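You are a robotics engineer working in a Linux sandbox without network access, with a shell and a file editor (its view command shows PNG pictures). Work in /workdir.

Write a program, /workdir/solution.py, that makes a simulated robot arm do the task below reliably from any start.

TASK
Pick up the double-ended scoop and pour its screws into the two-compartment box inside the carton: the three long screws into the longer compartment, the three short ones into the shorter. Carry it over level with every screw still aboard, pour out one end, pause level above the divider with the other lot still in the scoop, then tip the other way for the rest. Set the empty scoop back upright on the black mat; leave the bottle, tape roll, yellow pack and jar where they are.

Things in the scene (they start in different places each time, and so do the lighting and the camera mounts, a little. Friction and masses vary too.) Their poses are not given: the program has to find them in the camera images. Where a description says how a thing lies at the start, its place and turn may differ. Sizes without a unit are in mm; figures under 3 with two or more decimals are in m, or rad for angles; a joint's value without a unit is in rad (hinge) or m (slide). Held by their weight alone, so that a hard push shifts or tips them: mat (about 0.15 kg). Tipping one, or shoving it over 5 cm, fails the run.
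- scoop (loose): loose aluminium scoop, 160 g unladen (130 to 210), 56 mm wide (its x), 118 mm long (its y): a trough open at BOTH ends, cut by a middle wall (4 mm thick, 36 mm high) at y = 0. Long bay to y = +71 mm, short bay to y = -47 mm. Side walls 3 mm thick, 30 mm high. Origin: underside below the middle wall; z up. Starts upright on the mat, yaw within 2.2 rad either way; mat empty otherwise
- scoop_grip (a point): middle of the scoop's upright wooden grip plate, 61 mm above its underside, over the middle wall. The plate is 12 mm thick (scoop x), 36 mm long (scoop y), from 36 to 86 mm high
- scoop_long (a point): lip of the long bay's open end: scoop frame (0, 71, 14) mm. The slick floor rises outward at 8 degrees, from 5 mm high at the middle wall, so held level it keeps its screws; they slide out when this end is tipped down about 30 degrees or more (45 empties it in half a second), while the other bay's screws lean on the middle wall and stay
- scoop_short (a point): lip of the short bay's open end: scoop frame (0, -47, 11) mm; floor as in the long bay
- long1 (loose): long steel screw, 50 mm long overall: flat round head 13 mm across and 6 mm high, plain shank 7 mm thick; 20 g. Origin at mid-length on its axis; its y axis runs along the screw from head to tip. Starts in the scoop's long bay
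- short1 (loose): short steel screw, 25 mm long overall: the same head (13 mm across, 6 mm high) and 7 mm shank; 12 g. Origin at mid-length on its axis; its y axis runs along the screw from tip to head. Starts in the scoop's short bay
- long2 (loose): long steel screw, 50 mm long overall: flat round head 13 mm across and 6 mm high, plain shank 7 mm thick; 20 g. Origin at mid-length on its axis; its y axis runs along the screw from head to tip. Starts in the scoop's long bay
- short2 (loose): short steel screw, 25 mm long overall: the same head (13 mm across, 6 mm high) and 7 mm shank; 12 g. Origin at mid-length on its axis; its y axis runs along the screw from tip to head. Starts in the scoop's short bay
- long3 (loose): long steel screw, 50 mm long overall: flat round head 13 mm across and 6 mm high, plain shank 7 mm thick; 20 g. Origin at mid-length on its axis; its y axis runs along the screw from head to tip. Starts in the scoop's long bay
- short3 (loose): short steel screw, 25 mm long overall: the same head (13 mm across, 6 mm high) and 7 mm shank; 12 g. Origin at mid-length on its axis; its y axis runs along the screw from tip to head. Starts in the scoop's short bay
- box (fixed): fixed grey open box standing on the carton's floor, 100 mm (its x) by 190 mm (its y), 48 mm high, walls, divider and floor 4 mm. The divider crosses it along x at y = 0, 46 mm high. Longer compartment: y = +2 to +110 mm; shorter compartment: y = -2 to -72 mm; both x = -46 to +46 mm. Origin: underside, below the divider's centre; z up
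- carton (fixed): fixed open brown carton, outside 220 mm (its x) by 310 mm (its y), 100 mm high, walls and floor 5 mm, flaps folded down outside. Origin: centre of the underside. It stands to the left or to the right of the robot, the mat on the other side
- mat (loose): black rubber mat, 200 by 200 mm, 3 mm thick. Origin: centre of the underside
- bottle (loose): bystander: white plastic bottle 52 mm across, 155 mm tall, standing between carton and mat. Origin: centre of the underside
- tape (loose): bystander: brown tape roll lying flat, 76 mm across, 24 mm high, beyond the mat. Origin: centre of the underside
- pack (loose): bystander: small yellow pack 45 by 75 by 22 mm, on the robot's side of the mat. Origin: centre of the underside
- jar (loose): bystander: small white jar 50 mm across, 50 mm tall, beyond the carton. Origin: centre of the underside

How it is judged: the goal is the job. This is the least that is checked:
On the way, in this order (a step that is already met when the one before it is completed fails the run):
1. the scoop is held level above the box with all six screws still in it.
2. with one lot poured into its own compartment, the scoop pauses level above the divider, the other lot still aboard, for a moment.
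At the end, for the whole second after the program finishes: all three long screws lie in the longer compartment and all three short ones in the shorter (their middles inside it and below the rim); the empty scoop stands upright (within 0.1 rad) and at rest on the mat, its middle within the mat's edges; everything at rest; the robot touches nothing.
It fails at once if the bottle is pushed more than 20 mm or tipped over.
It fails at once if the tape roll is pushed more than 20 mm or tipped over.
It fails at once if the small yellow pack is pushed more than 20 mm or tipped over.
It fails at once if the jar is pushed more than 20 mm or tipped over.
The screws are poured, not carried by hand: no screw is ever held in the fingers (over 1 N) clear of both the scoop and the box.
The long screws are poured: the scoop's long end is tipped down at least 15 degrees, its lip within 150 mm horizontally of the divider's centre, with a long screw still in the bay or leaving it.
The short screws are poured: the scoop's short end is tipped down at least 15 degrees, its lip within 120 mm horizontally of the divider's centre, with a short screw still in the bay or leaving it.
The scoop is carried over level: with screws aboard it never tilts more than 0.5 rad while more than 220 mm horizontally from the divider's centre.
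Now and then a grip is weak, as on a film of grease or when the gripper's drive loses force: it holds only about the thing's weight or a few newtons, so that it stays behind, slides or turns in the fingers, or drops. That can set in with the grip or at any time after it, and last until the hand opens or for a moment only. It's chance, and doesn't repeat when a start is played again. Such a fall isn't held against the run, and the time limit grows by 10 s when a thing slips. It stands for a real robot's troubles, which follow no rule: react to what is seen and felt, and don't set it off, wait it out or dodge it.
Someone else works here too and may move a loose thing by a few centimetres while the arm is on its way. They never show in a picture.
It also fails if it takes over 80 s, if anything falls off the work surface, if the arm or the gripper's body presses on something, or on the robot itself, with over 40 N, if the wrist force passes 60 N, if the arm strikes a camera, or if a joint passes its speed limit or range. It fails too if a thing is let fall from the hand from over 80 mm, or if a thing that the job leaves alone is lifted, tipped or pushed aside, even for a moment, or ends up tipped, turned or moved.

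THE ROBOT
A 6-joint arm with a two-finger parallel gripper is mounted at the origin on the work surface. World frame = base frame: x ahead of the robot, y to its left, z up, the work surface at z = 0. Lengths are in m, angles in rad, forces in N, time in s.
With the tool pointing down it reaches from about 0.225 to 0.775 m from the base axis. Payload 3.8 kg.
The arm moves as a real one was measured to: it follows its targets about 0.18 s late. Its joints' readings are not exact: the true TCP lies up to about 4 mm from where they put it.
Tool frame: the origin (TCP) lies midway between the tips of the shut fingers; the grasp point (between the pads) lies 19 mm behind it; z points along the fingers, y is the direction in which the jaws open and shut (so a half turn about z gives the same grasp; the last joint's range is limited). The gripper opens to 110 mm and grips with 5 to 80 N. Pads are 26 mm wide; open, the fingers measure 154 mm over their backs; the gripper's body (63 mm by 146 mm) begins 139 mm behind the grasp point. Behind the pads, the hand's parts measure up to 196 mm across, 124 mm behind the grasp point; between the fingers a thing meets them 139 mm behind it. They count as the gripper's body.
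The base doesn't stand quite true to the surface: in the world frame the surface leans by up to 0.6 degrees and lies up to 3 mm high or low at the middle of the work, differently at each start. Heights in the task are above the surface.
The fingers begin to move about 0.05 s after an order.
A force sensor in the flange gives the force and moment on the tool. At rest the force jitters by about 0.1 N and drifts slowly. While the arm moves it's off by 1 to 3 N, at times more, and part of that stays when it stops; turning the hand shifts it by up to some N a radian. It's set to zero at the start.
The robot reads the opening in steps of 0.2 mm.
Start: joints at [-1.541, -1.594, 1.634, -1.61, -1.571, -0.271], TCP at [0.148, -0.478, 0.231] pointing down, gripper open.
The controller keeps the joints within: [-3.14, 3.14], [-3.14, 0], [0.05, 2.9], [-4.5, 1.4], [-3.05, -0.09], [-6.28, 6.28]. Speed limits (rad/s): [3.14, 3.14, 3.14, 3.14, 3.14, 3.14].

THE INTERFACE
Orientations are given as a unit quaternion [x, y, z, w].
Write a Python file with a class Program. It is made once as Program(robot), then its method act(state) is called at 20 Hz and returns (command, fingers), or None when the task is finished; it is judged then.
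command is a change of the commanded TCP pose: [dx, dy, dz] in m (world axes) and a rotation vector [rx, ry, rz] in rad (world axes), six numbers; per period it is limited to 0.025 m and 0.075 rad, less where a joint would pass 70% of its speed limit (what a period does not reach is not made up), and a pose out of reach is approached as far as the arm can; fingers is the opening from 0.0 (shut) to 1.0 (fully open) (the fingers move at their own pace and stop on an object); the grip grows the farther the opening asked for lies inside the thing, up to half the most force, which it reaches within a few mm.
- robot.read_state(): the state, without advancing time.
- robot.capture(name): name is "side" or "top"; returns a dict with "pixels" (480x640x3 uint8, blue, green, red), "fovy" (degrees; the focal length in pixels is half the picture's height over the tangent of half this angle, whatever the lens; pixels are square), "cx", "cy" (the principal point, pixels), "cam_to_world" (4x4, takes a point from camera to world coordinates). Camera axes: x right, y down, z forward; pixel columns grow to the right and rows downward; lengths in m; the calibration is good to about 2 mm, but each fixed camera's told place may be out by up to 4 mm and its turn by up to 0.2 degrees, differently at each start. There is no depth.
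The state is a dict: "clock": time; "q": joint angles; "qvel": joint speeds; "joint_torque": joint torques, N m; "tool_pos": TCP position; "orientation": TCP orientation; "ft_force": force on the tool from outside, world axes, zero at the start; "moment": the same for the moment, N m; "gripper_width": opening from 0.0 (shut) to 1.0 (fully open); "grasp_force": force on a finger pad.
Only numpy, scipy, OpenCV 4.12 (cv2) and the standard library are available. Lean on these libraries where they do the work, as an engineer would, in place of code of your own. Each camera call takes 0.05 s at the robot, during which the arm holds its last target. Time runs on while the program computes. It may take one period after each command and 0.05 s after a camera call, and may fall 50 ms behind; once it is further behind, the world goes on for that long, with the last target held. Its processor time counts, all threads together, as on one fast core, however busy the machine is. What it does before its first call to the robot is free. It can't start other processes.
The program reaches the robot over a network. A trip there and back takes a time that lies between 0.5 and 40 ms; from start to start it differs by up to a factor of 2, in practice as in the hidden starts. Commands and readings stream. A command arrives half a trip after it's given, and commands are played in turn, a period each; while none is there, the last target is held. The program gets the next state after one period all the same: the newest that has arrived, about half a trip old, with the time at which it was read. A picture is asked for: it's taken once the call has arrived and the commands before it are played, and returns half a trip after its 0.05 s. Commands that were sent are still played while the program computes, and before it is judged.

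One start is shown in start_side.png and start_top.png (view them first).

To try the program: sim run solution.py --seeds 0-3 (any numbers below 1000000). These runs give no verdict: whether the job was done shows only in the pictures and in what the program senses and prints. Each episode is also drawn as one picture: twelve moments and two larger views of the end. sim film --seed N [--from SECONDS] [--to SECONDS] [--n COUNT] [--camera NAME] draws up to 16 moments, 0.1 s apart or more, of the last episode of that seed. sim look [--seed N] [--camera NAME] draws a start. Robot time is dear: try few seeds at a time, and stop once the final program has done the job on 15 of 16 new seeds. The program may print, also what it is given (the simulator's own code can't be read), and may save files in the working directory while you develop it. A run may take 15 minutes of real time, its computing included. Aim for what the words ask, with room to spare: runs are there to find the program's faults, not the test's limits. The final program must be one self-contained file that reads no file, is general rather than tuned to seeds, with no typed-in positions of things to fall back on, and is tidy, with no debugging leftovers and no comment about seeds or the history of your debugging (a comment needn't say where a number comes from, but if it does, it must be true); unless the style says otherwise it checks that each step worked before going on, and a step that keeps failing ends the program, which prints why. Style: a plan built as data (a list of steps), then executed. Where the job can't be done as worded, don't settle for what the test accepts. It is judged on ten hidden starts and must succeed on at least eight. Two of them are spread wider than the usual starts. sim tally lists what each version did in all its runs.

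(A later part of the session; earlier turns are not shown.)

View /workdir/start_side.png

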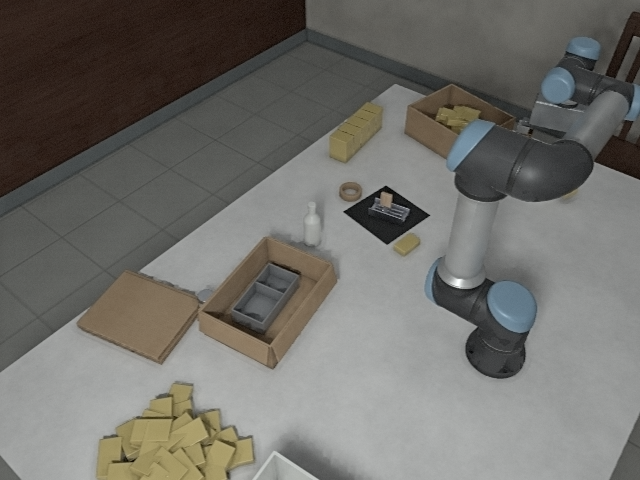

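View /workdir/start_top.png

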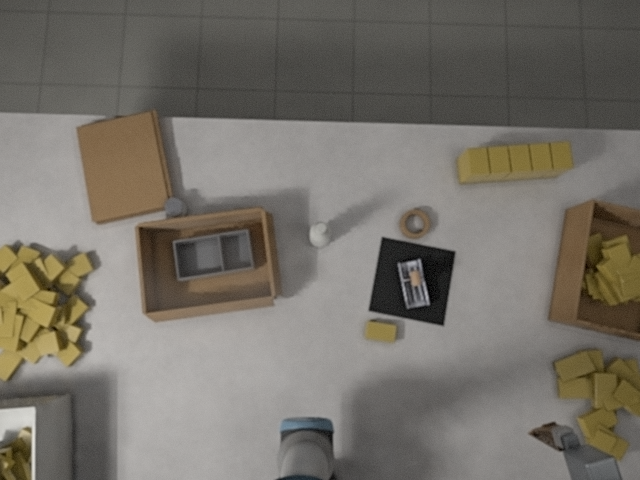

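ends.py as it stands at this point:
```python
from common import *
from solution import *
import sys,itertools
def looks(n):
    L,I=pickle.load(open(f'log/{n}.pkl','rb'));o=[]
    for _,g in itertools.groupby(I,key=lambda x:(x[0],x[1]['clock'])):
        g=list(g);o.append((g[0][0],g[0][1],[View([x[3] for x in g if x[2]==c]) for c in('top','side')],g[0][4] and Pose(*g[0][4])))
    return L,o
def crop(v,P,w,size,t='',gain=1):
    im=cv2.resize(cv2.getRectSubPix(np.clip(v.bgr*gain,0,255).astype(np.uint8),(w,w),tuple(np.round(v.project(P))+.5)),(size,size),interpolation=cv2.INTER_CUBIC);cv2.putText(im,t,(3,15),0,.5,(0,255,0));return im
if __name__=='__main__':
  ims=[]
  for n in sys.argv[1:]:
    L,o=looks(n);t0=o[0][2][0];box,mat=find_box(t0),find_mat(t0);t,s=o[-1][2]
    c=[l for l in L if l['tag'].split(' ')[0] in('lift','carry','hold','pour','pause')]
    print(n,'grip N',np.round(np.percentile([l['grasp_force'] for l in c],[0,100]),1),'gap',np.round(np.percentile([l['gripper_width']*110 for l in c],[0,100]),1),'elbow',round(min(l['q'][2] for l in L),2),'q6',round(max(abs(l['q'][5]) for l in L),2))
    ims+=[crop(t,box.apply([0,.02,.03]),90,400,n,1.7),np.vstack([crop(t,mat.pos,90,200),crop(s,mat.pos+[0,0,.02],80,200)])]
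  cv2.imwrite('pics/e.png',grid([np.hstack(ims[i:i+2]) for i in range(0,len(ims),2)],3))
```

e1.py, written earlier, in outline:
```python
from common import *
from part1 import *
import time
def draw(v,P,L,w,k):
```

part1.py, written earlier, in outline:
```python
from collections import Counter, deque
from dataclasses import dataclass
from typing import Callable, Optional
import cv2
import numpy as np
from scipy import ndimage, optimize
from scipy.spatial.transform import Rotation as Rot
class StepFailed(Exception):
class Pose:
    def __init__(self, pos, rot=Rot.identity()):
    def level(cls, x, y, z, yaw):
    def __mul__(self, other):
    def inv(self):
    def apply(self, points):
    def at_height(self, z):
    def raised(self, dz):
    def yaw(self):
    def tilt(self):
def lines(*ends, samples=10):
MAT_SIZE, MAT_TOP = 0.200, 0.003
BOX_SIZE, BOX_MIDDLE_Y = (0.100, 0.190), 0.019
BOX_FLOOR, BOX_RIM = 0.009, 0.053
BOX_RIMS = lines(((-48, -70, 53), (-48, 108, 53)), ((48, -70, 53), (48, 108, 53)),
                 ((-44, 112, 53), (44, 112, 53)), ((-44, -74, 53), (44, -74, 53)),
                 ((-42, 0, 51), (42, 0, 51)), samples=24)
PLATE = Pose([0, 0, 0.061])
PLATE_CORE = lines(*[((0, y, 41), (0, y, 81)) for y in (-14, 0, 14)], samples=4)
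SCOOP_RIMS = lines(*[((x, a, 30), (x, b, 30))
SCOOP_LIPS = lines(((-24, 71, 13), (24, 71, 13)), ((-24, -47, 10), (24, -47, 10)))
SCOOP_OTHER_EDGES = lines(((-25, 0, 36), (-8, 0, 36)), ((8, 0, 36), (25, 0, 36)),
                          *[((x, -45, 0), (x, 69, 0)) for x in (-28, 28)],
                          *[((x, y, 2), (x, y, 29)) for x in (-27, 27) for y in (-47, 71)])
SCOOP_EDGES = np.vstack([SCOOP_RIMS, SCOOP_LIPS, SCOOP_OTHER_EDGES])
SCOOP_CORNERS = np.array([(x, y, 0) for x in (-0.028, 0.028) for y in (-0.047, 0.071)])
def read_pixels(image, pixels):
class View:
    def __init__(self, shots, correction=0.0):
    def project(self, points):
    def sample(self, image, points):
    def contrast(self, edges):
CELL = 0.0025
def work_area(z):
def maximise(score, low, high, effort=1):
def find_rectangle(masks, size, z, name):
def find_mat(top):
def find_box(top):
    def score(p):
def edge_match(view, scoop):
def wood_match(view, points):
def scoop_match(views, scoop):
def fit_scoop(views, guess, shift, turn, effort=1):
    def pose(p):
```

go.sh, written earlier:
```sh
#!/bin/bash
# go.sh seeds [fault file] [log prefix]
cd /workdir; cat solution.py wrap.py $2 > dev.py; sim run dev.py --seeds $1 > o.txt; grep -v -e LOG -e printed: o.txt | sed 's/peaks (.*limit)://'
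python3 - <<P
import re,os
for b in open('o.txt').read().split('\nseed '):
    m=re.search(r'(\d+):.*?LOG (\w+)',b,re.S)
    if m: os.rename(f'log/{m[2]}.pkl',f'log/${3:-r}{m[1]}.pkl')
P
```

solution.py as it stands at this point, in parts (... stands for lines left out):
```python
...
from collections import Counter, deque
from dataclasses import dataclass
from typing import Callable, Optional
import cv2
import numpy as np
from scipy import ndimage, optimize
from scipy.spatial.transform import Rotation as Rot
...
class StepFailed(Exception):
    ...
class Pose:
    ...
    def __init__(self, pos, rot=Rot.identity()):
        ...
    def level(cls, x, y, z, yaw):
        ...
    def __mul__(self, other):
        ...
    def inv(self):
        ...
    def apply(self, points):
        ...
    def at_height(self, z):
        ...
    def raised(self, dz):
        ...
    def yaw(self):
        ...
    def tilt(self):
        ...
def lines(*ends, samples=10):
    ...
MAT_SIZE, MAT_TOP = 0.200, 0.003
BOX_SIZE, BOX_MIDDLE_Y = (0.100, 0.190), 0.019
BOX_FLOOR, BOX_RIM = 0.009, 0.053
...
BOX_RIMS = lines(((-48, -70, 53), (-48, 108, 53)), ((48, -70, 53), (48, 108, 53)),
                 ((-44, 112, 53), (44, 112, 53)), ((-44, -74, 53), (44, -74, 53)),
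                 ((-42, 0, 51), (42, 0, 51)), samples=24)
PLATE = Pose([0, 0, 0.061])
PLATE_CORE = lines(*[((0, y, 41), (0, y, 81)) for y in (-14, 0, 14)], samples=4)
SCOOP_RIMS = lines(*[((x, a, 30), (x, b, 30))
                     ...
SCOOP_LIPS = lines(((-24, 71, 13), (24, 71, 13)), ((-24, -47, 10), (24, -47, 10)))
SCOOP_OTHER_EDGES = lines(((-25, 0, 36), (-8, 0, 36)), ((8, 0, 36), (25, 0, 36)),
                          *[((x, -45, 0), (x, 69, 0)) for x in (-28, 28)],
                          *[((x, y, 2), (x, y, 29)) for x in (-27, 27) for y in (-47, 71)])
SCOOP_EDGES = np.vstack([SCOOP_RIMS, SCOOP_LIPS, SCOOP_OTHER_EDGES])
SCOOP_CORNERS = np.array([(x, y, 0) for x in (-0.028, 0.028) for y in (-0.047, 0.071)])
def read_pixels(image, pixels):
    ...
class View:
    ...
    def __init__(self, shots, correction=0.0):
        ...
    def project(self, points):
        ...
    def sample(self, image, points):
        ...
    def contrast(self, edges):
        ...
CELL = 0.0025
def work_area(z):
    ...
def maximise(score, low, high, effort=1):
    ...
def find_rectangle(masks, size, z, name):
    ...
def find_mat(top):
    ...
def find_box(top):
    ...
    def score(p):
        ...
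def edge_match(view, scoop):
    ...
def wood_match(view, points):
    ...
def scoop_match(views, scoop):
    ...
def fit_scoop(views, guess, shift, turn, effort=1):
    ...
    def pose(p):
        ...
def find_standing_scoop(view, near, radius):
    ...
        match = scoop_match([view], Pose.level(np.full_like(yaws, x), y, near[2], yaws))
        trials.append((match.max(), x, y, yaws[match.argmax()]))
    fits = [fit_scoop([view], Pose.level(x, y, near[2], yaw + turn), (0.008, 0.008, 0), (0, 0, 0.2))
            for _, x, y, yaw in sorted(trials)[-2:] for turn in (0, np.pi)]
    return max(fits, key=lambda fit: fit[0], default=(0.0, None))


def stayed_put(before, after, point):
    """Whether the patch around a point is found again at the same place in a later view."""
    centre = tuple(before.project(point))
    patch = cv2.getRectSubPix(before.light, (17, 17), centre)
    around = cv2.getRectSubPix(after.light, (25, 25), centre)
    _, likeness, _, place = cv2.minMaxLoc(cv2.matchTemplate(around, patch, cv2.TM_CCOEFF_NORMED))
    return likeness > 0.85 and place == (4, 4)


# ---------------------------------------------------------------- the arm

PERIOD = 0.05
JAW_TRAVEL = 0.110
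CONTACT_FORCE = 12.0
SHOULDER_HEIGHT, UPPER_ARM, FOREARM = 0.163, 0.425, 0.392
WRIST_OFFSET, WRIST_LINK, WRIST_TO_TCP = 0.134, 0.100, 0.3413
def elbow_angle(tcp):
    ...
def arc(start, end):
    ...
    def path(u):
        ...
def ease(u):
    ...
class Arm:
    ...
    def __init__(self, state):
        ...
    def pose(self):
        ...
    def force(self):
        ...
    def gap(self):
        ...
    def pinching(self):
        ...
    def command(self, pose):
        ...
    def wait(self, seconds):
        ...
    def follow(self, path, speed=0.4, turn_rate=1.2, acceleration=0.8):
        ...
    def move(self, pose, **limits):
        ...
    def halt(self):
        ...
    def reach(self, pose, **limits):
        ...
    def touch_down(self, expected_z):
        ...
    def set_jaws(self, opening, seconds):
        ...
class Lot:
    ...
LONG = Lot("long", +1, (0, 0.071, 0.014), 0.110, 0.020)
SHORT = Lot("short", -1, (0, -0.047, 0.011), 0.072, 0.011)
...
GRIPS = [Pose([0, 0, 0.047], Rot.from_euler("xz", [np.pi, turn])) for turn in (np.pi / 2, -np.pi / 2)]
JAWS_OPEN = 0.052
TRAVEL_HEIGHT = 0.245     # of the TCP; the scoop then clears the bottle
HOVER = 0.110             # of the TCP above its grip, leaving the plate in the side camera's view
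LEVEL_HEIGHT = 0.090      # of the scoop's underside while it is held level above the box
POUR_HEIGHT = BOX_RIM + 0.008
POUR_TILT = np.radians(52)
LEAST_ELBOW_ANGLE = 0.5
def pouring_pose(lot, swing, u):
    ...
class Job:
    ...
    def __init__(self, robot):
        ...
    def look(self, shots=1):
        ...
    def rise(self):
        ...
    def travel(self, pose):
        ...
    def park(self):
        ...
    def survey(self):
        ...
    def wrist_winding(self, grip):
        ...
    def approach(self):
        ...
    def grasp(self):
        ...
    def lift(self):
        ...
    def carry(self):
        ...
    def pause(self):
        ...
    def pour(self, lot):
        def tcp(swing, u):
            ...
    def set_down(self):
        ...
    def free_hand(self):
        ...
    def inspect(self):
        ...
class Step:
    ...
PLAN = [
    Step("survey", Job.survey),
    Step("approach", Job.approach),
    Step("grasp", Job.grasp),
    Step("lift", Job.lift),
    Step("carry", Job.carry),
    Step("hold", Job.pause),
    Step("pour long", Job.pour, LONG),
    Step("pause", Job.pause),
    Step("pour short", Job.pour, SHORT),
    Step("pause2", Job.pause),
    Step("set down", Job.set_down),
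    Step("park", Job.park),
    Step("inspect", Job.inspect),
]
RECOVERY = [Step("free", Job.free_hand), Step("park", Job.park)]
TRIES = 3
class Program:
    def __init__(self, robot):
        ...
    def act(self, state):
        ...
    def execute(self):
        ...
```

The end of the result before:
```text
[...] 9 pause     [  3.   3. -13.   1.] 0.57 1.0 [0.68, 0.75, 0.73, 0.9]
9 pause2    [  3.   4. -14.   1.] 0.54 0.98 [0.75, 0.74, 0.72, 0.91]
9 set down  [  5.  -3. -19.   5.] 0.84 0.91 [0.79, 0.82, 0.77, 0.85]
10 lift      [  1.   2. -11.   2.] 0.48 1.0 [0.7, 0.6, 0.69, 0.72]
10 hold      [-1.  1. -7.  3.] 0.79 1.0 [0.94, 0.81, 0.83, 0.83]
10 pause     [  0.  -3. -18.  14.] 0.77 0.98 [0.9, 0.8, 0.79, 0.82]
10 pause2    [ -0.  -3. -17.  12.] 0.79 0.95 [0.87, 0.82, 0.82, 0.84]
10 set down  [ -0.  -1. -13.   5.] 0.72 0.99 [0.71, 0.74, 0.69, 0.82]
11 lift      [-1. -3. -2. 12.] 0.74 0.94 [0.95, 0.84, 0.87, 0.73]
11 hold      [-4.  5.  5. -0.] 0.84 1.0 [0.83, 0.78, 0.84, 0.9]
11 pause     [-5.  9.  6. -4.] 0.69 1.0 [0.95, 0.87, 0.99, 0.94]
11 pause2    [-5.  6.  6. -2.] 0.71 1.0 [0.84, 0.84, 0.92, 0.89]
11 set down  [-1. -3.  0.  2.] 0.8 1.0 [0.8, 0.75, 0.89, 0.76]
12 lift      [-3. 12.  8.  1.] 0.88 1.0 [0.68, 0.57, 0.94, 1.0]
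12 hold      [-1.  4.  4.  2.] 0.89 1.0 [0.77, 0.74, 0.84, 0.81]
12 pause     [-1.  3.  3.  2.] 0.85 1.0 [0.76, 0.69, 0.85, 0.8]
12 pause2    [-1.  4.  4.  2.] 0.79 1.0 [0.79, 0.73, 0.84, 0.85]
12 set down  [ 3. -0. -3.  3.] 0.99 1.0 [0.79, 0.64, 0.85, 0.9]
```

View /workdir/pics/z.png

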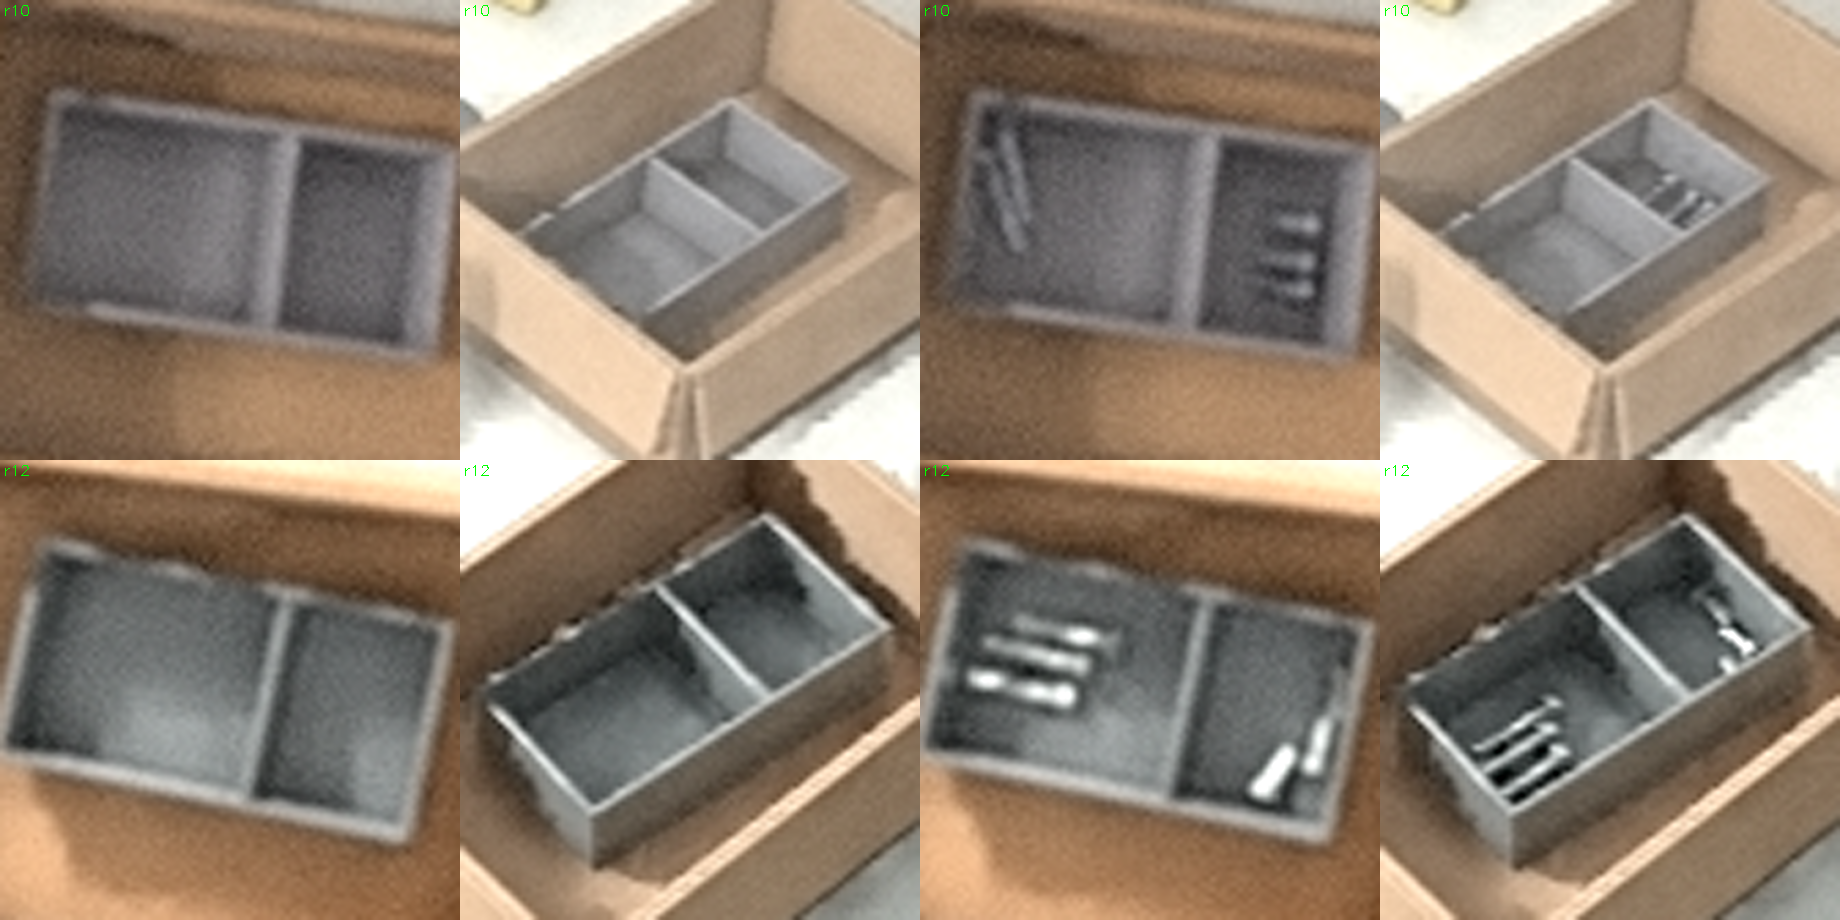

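```bash
cd /workdir; cat > mkfault.py <<'E'
import sys,pickle,zlib
# seed:step:start:duration:asked opening in mm
T={}
for a in sys.argv[1:]:
    s,tag,t,d,mm=a.split(':');T[zlib.crc32(pickle.load(open(f'data/s{s}.pkl','rb'))['top'][0]['cam_to_world'].tobytes())]=(tag,float(t),float(d),float(mm))
open('fault.py','w').write(f'''
def _f(s,c):
    if not s.I: return c
    tag,t,d,mm={T}[_z.crc32(s.I[0][3]['cam_to_world'].tobytes())]
    if tag in s.t0 and 0<s.st['clock']-s.t0[tag]-t<d and not hasattr(s,'over'):
        if c[1]>.2: s.over=1
        else: return c[0],mm/110
    return c
Program.fault=_f
''')
E
python3 - <<'E'
import pickle
L,I=pickle.load(open('log/r7.pkl','rb'))
for l in [l for l in L if l['tag']=='grasp'][-12:]+[l for l in L if l['tag']=='set down'][-17:-10]: print(round(l['c'][1]*110,1),round(l['gripper_width']*110,1),round(l['grasp_force'],1))
E
python3 mkfault.py "7:pour long:0.5:99:11.7" "11:pour long:1.6:0.6:20" "6:hold:0.3:0.6:20"; ./go.sh 6,7,11 fault.py f; python3 ends.py f6 f7 f11
cat > seq.py <<'E'
from ends import *
ims=[]
for n in sys.argv[1:]:
    L,o=looks(n);box=find_box(o[0][2][0]);last=box.pos
    for tag,st,V,g in o[3:]:
        if st['tool_pos'][0]>.2: last=st['tool_pos']-[0,0,.03]
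        if tag!='inspect': ims+=[crop(v,last,100,190,f'{n} {tag} {st["clock"]:.0f}',1.3) for v in V]
cv2.imwrite('pics/z.png',grid(ims,10))
E
python3 seq.py f6 f7 f11
```

View /workdir/pics/z.png

```text
20.8 29.9 0.0
17.3 26.4 0.0
13.9 23.0 0.0
10.4 19.6 0.0
6.9 16.2 0.0
3.5 12.5 1.4
0.0 10.0 40.0
0.0 10.0 40.0
0.0 10.0 40.0
0.0 10.0 40.0
0.0 10.0 40.0
0.0 10.0 40.0
0.0 10.0 40.0
0.0 10.0 40.0
10.0 10.0 40.0
14.7 10.0 40.0
19.4 10.3 32.8
24.0 13.0 0.0
28.7 16.6 0.0
seed 6: ran (36.58 s, 1.11 s of it while the program computed)
   {'wrist_N': 39.05, 'joint_speed': 0.56}
    Step 'hold' failed: the scoop has left the fingers.
    Step 'grasp' failed: the hand met something.
    Step 'survey' failed: the scoop is not to be seen.
    Step 'survey' failed: the scoop is not to be seen.
    Step 'survey' failed: the scoop is not to be seen.
    Giving up after 3 tries.
seed 7: ran (42.79 s, 0.56 s of it while the program computed)
   {'wrist_N': 5.79, 'joint_speed': 0.5}
    Done.
seed 11: ran (65.84 s, 0.68 s of it while the program computed)
   {'wrist_N': 11.35, 'joint_speed': 0.29}
    Step 'pour long' failed: the scoop has left the fingers.
    Done.
seed 6 drawn, picture: /workdir/pics/film_33_6.png
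seed 7 drawn, picture: /workdir/pics/film_33_7.png
seed 11 drawn, picture: /workdir/pics/film_33_11.png
3 run
f6 grip N [40. 40.] gap [10. 10.] elbow 1.11 q6 2.13
f7 grip N [ 3.4 40. ] gap [10.  11.9] elbow 1.25 q6 2.57
f11 grip N [39.9 42. ] gap [10. 10.] elbow 1.44 q6 2.16
```

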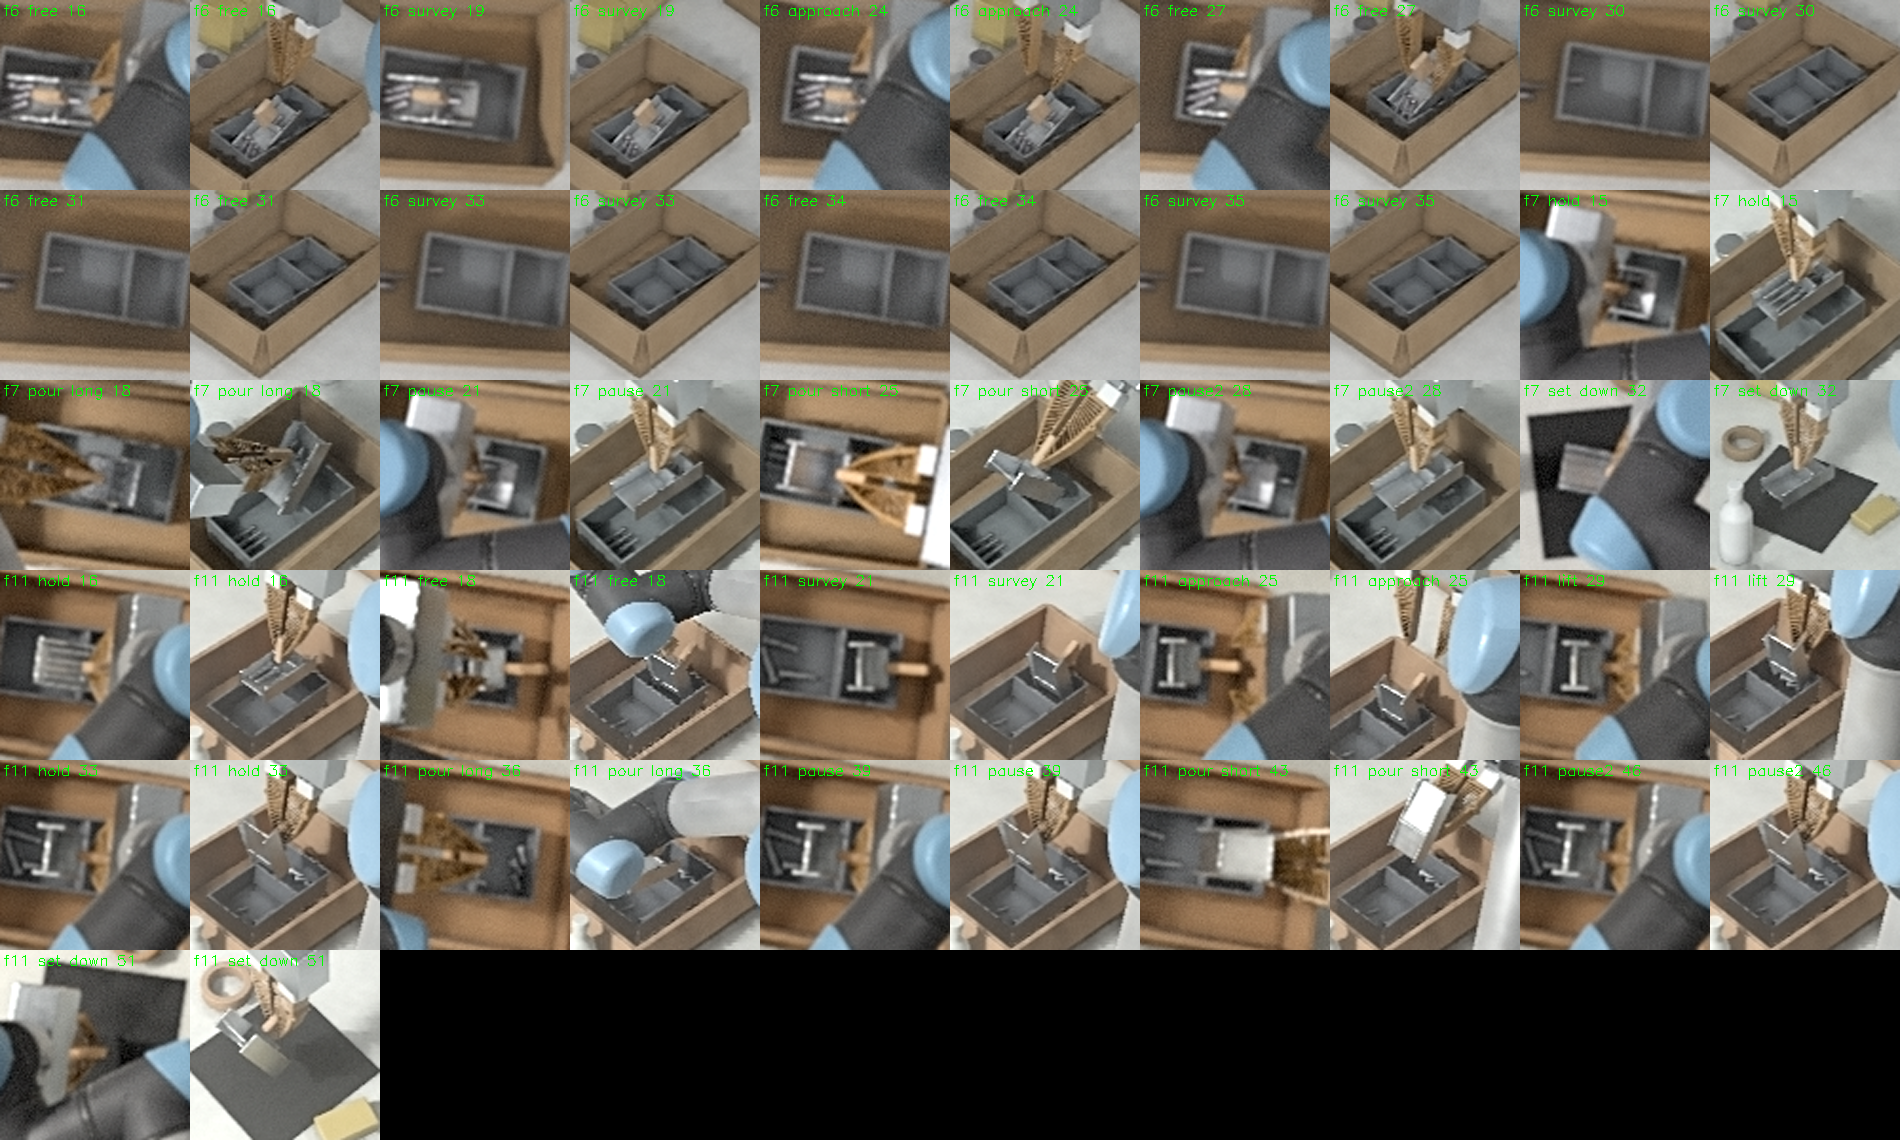

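```bash
cd /workdir; python3 - <<'E'
s=open('solution.py').read()
a=s.index('def stayed_put');b=s.index('# ---------------------------------------------------------------- the arm')
new=s[a:b]+'''def align(side, box, scoop):
    """The correction to the side camera's place that makes it agree with the top camera."""
    def score(p):
        shift = Pose(p.T @ side.axes.T[:2])
        rims = side.contrast((shift * box).apply(BOX_RIMS))[0].mean(-1)
        return rims + scoop_match([side], shift * scoop)

    return -maximise(score, [-0.02] * 2, [0.02] * 2, effort=3)[1] @ side.axes.T[:2]


def new_edge_match(views, backdrops, scoop):
    """How well the scoop's edges show at that pose, not counting what the backdrops show too."""
    edges, total = scoop.apply(SCOOP_EDGES), 0
    for view, backdrop in zip(views, backdrops):
        line, step, length = view.contrast(edges)
        if backdrop:
            old_line, old_step, _ = backdrop.contrast(edges)
            line, step = line - old_line.clip(0), step - old_step
        total += np.average(np.maximum(line, step).clip(0), axis=-1, weights=length.clip(1, 20))
    return total / len(views)


def has_slipped(views, backdrops, expected):
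    """Whether the held scoop fits the views clearly better slid or turned between the pads."""
    def score(p):
        slip = Pose(p[:3].T, Rot.from_euler("x", p[3]))
        return new_edge_match(views, backdrops, expected * PLATE * slip * PLATE.inv())

    seated, _ = maximise(score, [-0.006, -0.012, -0.010, -0.15], [0.006, 0.012, 0.008, 0.15])
    slipped, _ = maximise(score, [-0.006, -0.025, -0.035, -0.8], [0.006, 0.025, 0.008, 0.8], effort=2)
    return seated / slipped


def change(before, after):
    """How much each pixel differs between two views, from 0 to 1."""
    difference = cv2.GaussianBlur(np.log((after.bgr + 15) / (before.bgr + 15)), (0, 0), 0.8)
    exposure = np.median(difference[::8, ::8], axis=(0, 1))
    return np.clip(np.abs(difference - exposure).max(-1) / 0.06 - 1, 0, 1)


def changed_pixels(befores, afters, corners):
    """How many pixels, over all views, have changed within the outline of the corner points."""
    count = 0
    for before, after in zip(befores, afters):
        outline = cv2.convexHull(after.project(corners).round().astype(np.int32))
        count += (change(before, after) * cv2.fillConvexPoly(np.zeros_like(after.grey), outline, 1)).sum()
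    return count


def find_fallen_scoop(views, backdrops, last):
    """The best match and pose of a scoop that lies, perhaps aslant, below where it was last held."""
    changes = [change(*pair) for pair in zip(backdrops, views)]

    def pose(p):
        return Pose(p[:3].T, Rot.from_euler("yxz", p[3:].T)) * PLATE.inv()

    def score(p):
        scoop = pose(p)
        plate, edges = scoop.apply(PLATE_CORE), scoop.apply(SCOOP_EDGES[:, 1::3])
        match = new_edge_match(views, backdrops, scoop)
        for view, changed in zip(views, changes):
            match += 0.25 * (wood_match(view, plate) * view.sample(changed, plate)).mean((-2, -1))
            match += 0.25 * view.sample(changed, edges).mean((-2, -1))
        return match / 2

    middle = np.array([*(last * PLATE).pos[:2], 0.085, 0, 0, last.yaw])
    span = np.array([0.06, 0.10, 0.045, 0.3, 0.45, 0.4])
    starts = [middle + [0, 0, 0, 0, pitch, 0] for pitch in (-0.8, 0, 0.8)]
    match, best = max((maximise(score, s - span, s + span, effort=3) for s in starts), key=lambda fit: fit[0])
    return match, pose(best)


def streakiness(top, scoop, lot):
    """How unevenly light a bay's floor is from side to side; screws lie along it as streaks."""
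    floor = scoop.apply(lines(*[((-19, y, 12), (19, y, 12)) for y in lot.side * np.linspace(10, abs(lot.lip[1]) * 1000 - 21, 8)], samples=17))
    light, bare = top.sample(top.light, floor), wood_match(top, floor) < 0.5
    bare = bare[:, :-6] & bare[:, 3:-3] & bare[:, 6:]
    streak = bare * (light[:, 3:-3] - (light[:, :-6] + light[:, 6:]) / 2)
    return np.abs(streak.sum(0) / bare.sum(0).clip(3)).max()


'''
open('solution.py','w').write(s[:a]+new+s[b:])
E
cat > e3.py <<'E'
from ends import *
from e1 import draw
import time
def prep(n):
    L,o=looks(n);B=o[0][2];box=find_box(B[0]);mat=find_mat(B[0]);S=find_standing_scoop(B[0],mat.pos,.15)[1];c=align(B[1],box,S)
    for x in o: x[2][1].origin=x[2][1].origin+c
    return L,o,B,box,mat,S,c
def block(*r): return np.array(list(itertools.product(*r)))
if __name__=='__main__':
  for n in [f'r{i}' for i in range(5,13)]+['f7']:
    L,o,B,box,mat,S,c=prep(n);D={x[0]:x[2] for x in o}
    print(n,(c*1e3).round(0),[round(has_slipped(V,[None]*2 if tag in('lift','set down') else B,Arm(st).pose*g.inv()),2).item() for tag,st,V,g in o if tag in('lift','hold','pause','pause2','set down')])
    m,E=find_standing_scoop(D['inspect'][0],mat.pos,.15)
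    for lot in(LONG,SHORT):
        bay=box.raised(.09).apply(block((-.025,.025),(0,lot.lip[1]),(.005,.02)));comp=box.apply(block((-.046,.046),(lot.side*.01,lot.side*lot.depth),(.009,.02)))
        print('   ',lot.name,[[int(changed_pixels(D[a],D[b],r)) for r in(bay,comp)] for a,b in(('hold','pause'),('pause','pause2'))],int(changed_pixels(B,D['inspect'],comp)),'streak %.2f %.2f'%(streakiness(B[0],S,lot),streakiness(D['inspect'][0],E,lot)),round(m,2))
  ims=[]
  for n in('f6','f11'):
    L,o,B,box,mat,S,c=prep(n);fr=[x for x in o if x[0]=='free'][0]
    for x in [x for x in o if x[0]=='survey'][1:3]:
        t=time.process_time();m,P=find_fallen_scoop(x[2],B,Arm(fr[1]).pose*fr[3].inv());print(n,m,P.pos,P.rot.as_euler('yxz'),time.process_time()-t)
        ims+=[draw(v,P.pos,np.vstack([P.apply(SCOOP_EDGES[:8]).reshape(-1,3),P.apply(PLATE_CORE).reshape(-1,3)]),70,6) for v in x[2]]
    print([(tag,round(has_slipped(V,[None]*2 if tag in('lift','set down') else B,Arm(st).pose*g.inv()),2).item()) for tag,st,V,g in o if tag in('lift','hold','pause','pause2','set down')])
  cv2.imwrite('pics/z.png',grid(ims,4))
E
sed -i 's/from part1/from solution/' e1.py; OMP_NUM_THREADS=1 python3 e3.py
```

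View /workdir/pics/z.png

```text
r5 [-1. -2.  1.] [1.0, 1.0, 1.0, 1.0, 1.0]
    long [[301, 252], [71, 72]] 671 streak 0.06 0.12 0.67
    short [[284, 239], [228, 399]] 453 streak 0.19 0.04 0.67
r6 [-4. -1. -2.] [1.0, 1.0, 1.0, 1.0, 1.0]
    long [[545, 578], [24, 18]] 366 streak 0.13 0.09 0.63
    short [[135, 100], [43, 107]] 301 streak 0.23 0.05 0.63
r7 [-4. -4.  0.] [1.0, 1.0, 1.0, 1.0, 1.0]
    long [[365, 330], [70, 96]] 646 streak 0.59 0.09 0.75
    short [[475, 374], [342, 334]] 354 streak 0.31 0.04 0.75
r8 [ 2.  3. -1.] [1.0, 0.98, 1.0, 0.96, 1.0]
    long [[685, 599], [90, 85]] 555 streak 0.65 0.03 0.62
    short [[162, 305], [51, 101]] 312 streak 0.76 0.04 0.62
r9 [ 4. -8.  8.] [1.0, 1.0, 1.0, 1.0, 1.0]
    long [[211, 114], [17, 5]] 567 streak 0.10 0.13 0.68
    short [[130, 89], [80, 219]] 256 streak 0.40 0.04 0.68
r10 [-0. -7.  5.] [1.0, 0.98, 0.93, 0.93, 1.0]
    long [[638, 593], [83, 107]] 194 streak 0.63 0.05 0.59
    short [[101, 75], [7, 79]] 315 streak 0.68 0.06 0.59
r11 [-6. -4. -1.] [1.0, 1.0, 1.0, 1.0, 1.0]
    long [[631, 727], [63, 114]] 427 streak 0.58 0.04 0.75
    short [[124, 157], [42, 93]] 379 streak 0.57 0.04 0.75
r12 [-3. -3. -0.] [1.0, 1.0, 1.0, 1.0, 1.0]
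    long [[277, 326], [73, 67]] 727 streak 0.15 0.09 0.76
    short [[306, 250], [303, 540]] 349 streak 0.22 0.05 0.76
f7 [-4. -4.  0.] [1.0, 1.0, 1.0, 1.0, 1.0]
    long [[407, 374], [41, 65]] 526 streak 0.59 0.10 0.75
    short [[503, 387], [293, 318]] 343 streak 0.31 0.04 0.75
f6 0.6239962049126322 [ 0.5651 -0.2413  0.0379] [-0.0302 -0.4611 -0.1203] 2.533344294999999
f6 0.07926893813268493 [ 0.6024 -0.1274  0.0054] [-0.0706  0.7311  0.2508] 3.695587118999999
[('lift', 1.0)]
f11 0.6775040037103546 [ 0.425  -0.2519  0.0444] [-0.0839  1.0446 -0.0636] 2.4784612459999984
[('lift', 1.0), ('hold', 1.0), ('lift', 0.88), ('hold', 0.63), ('pause', 0.65), ('pause2', 0.63), ('set down', 0.66)]
```

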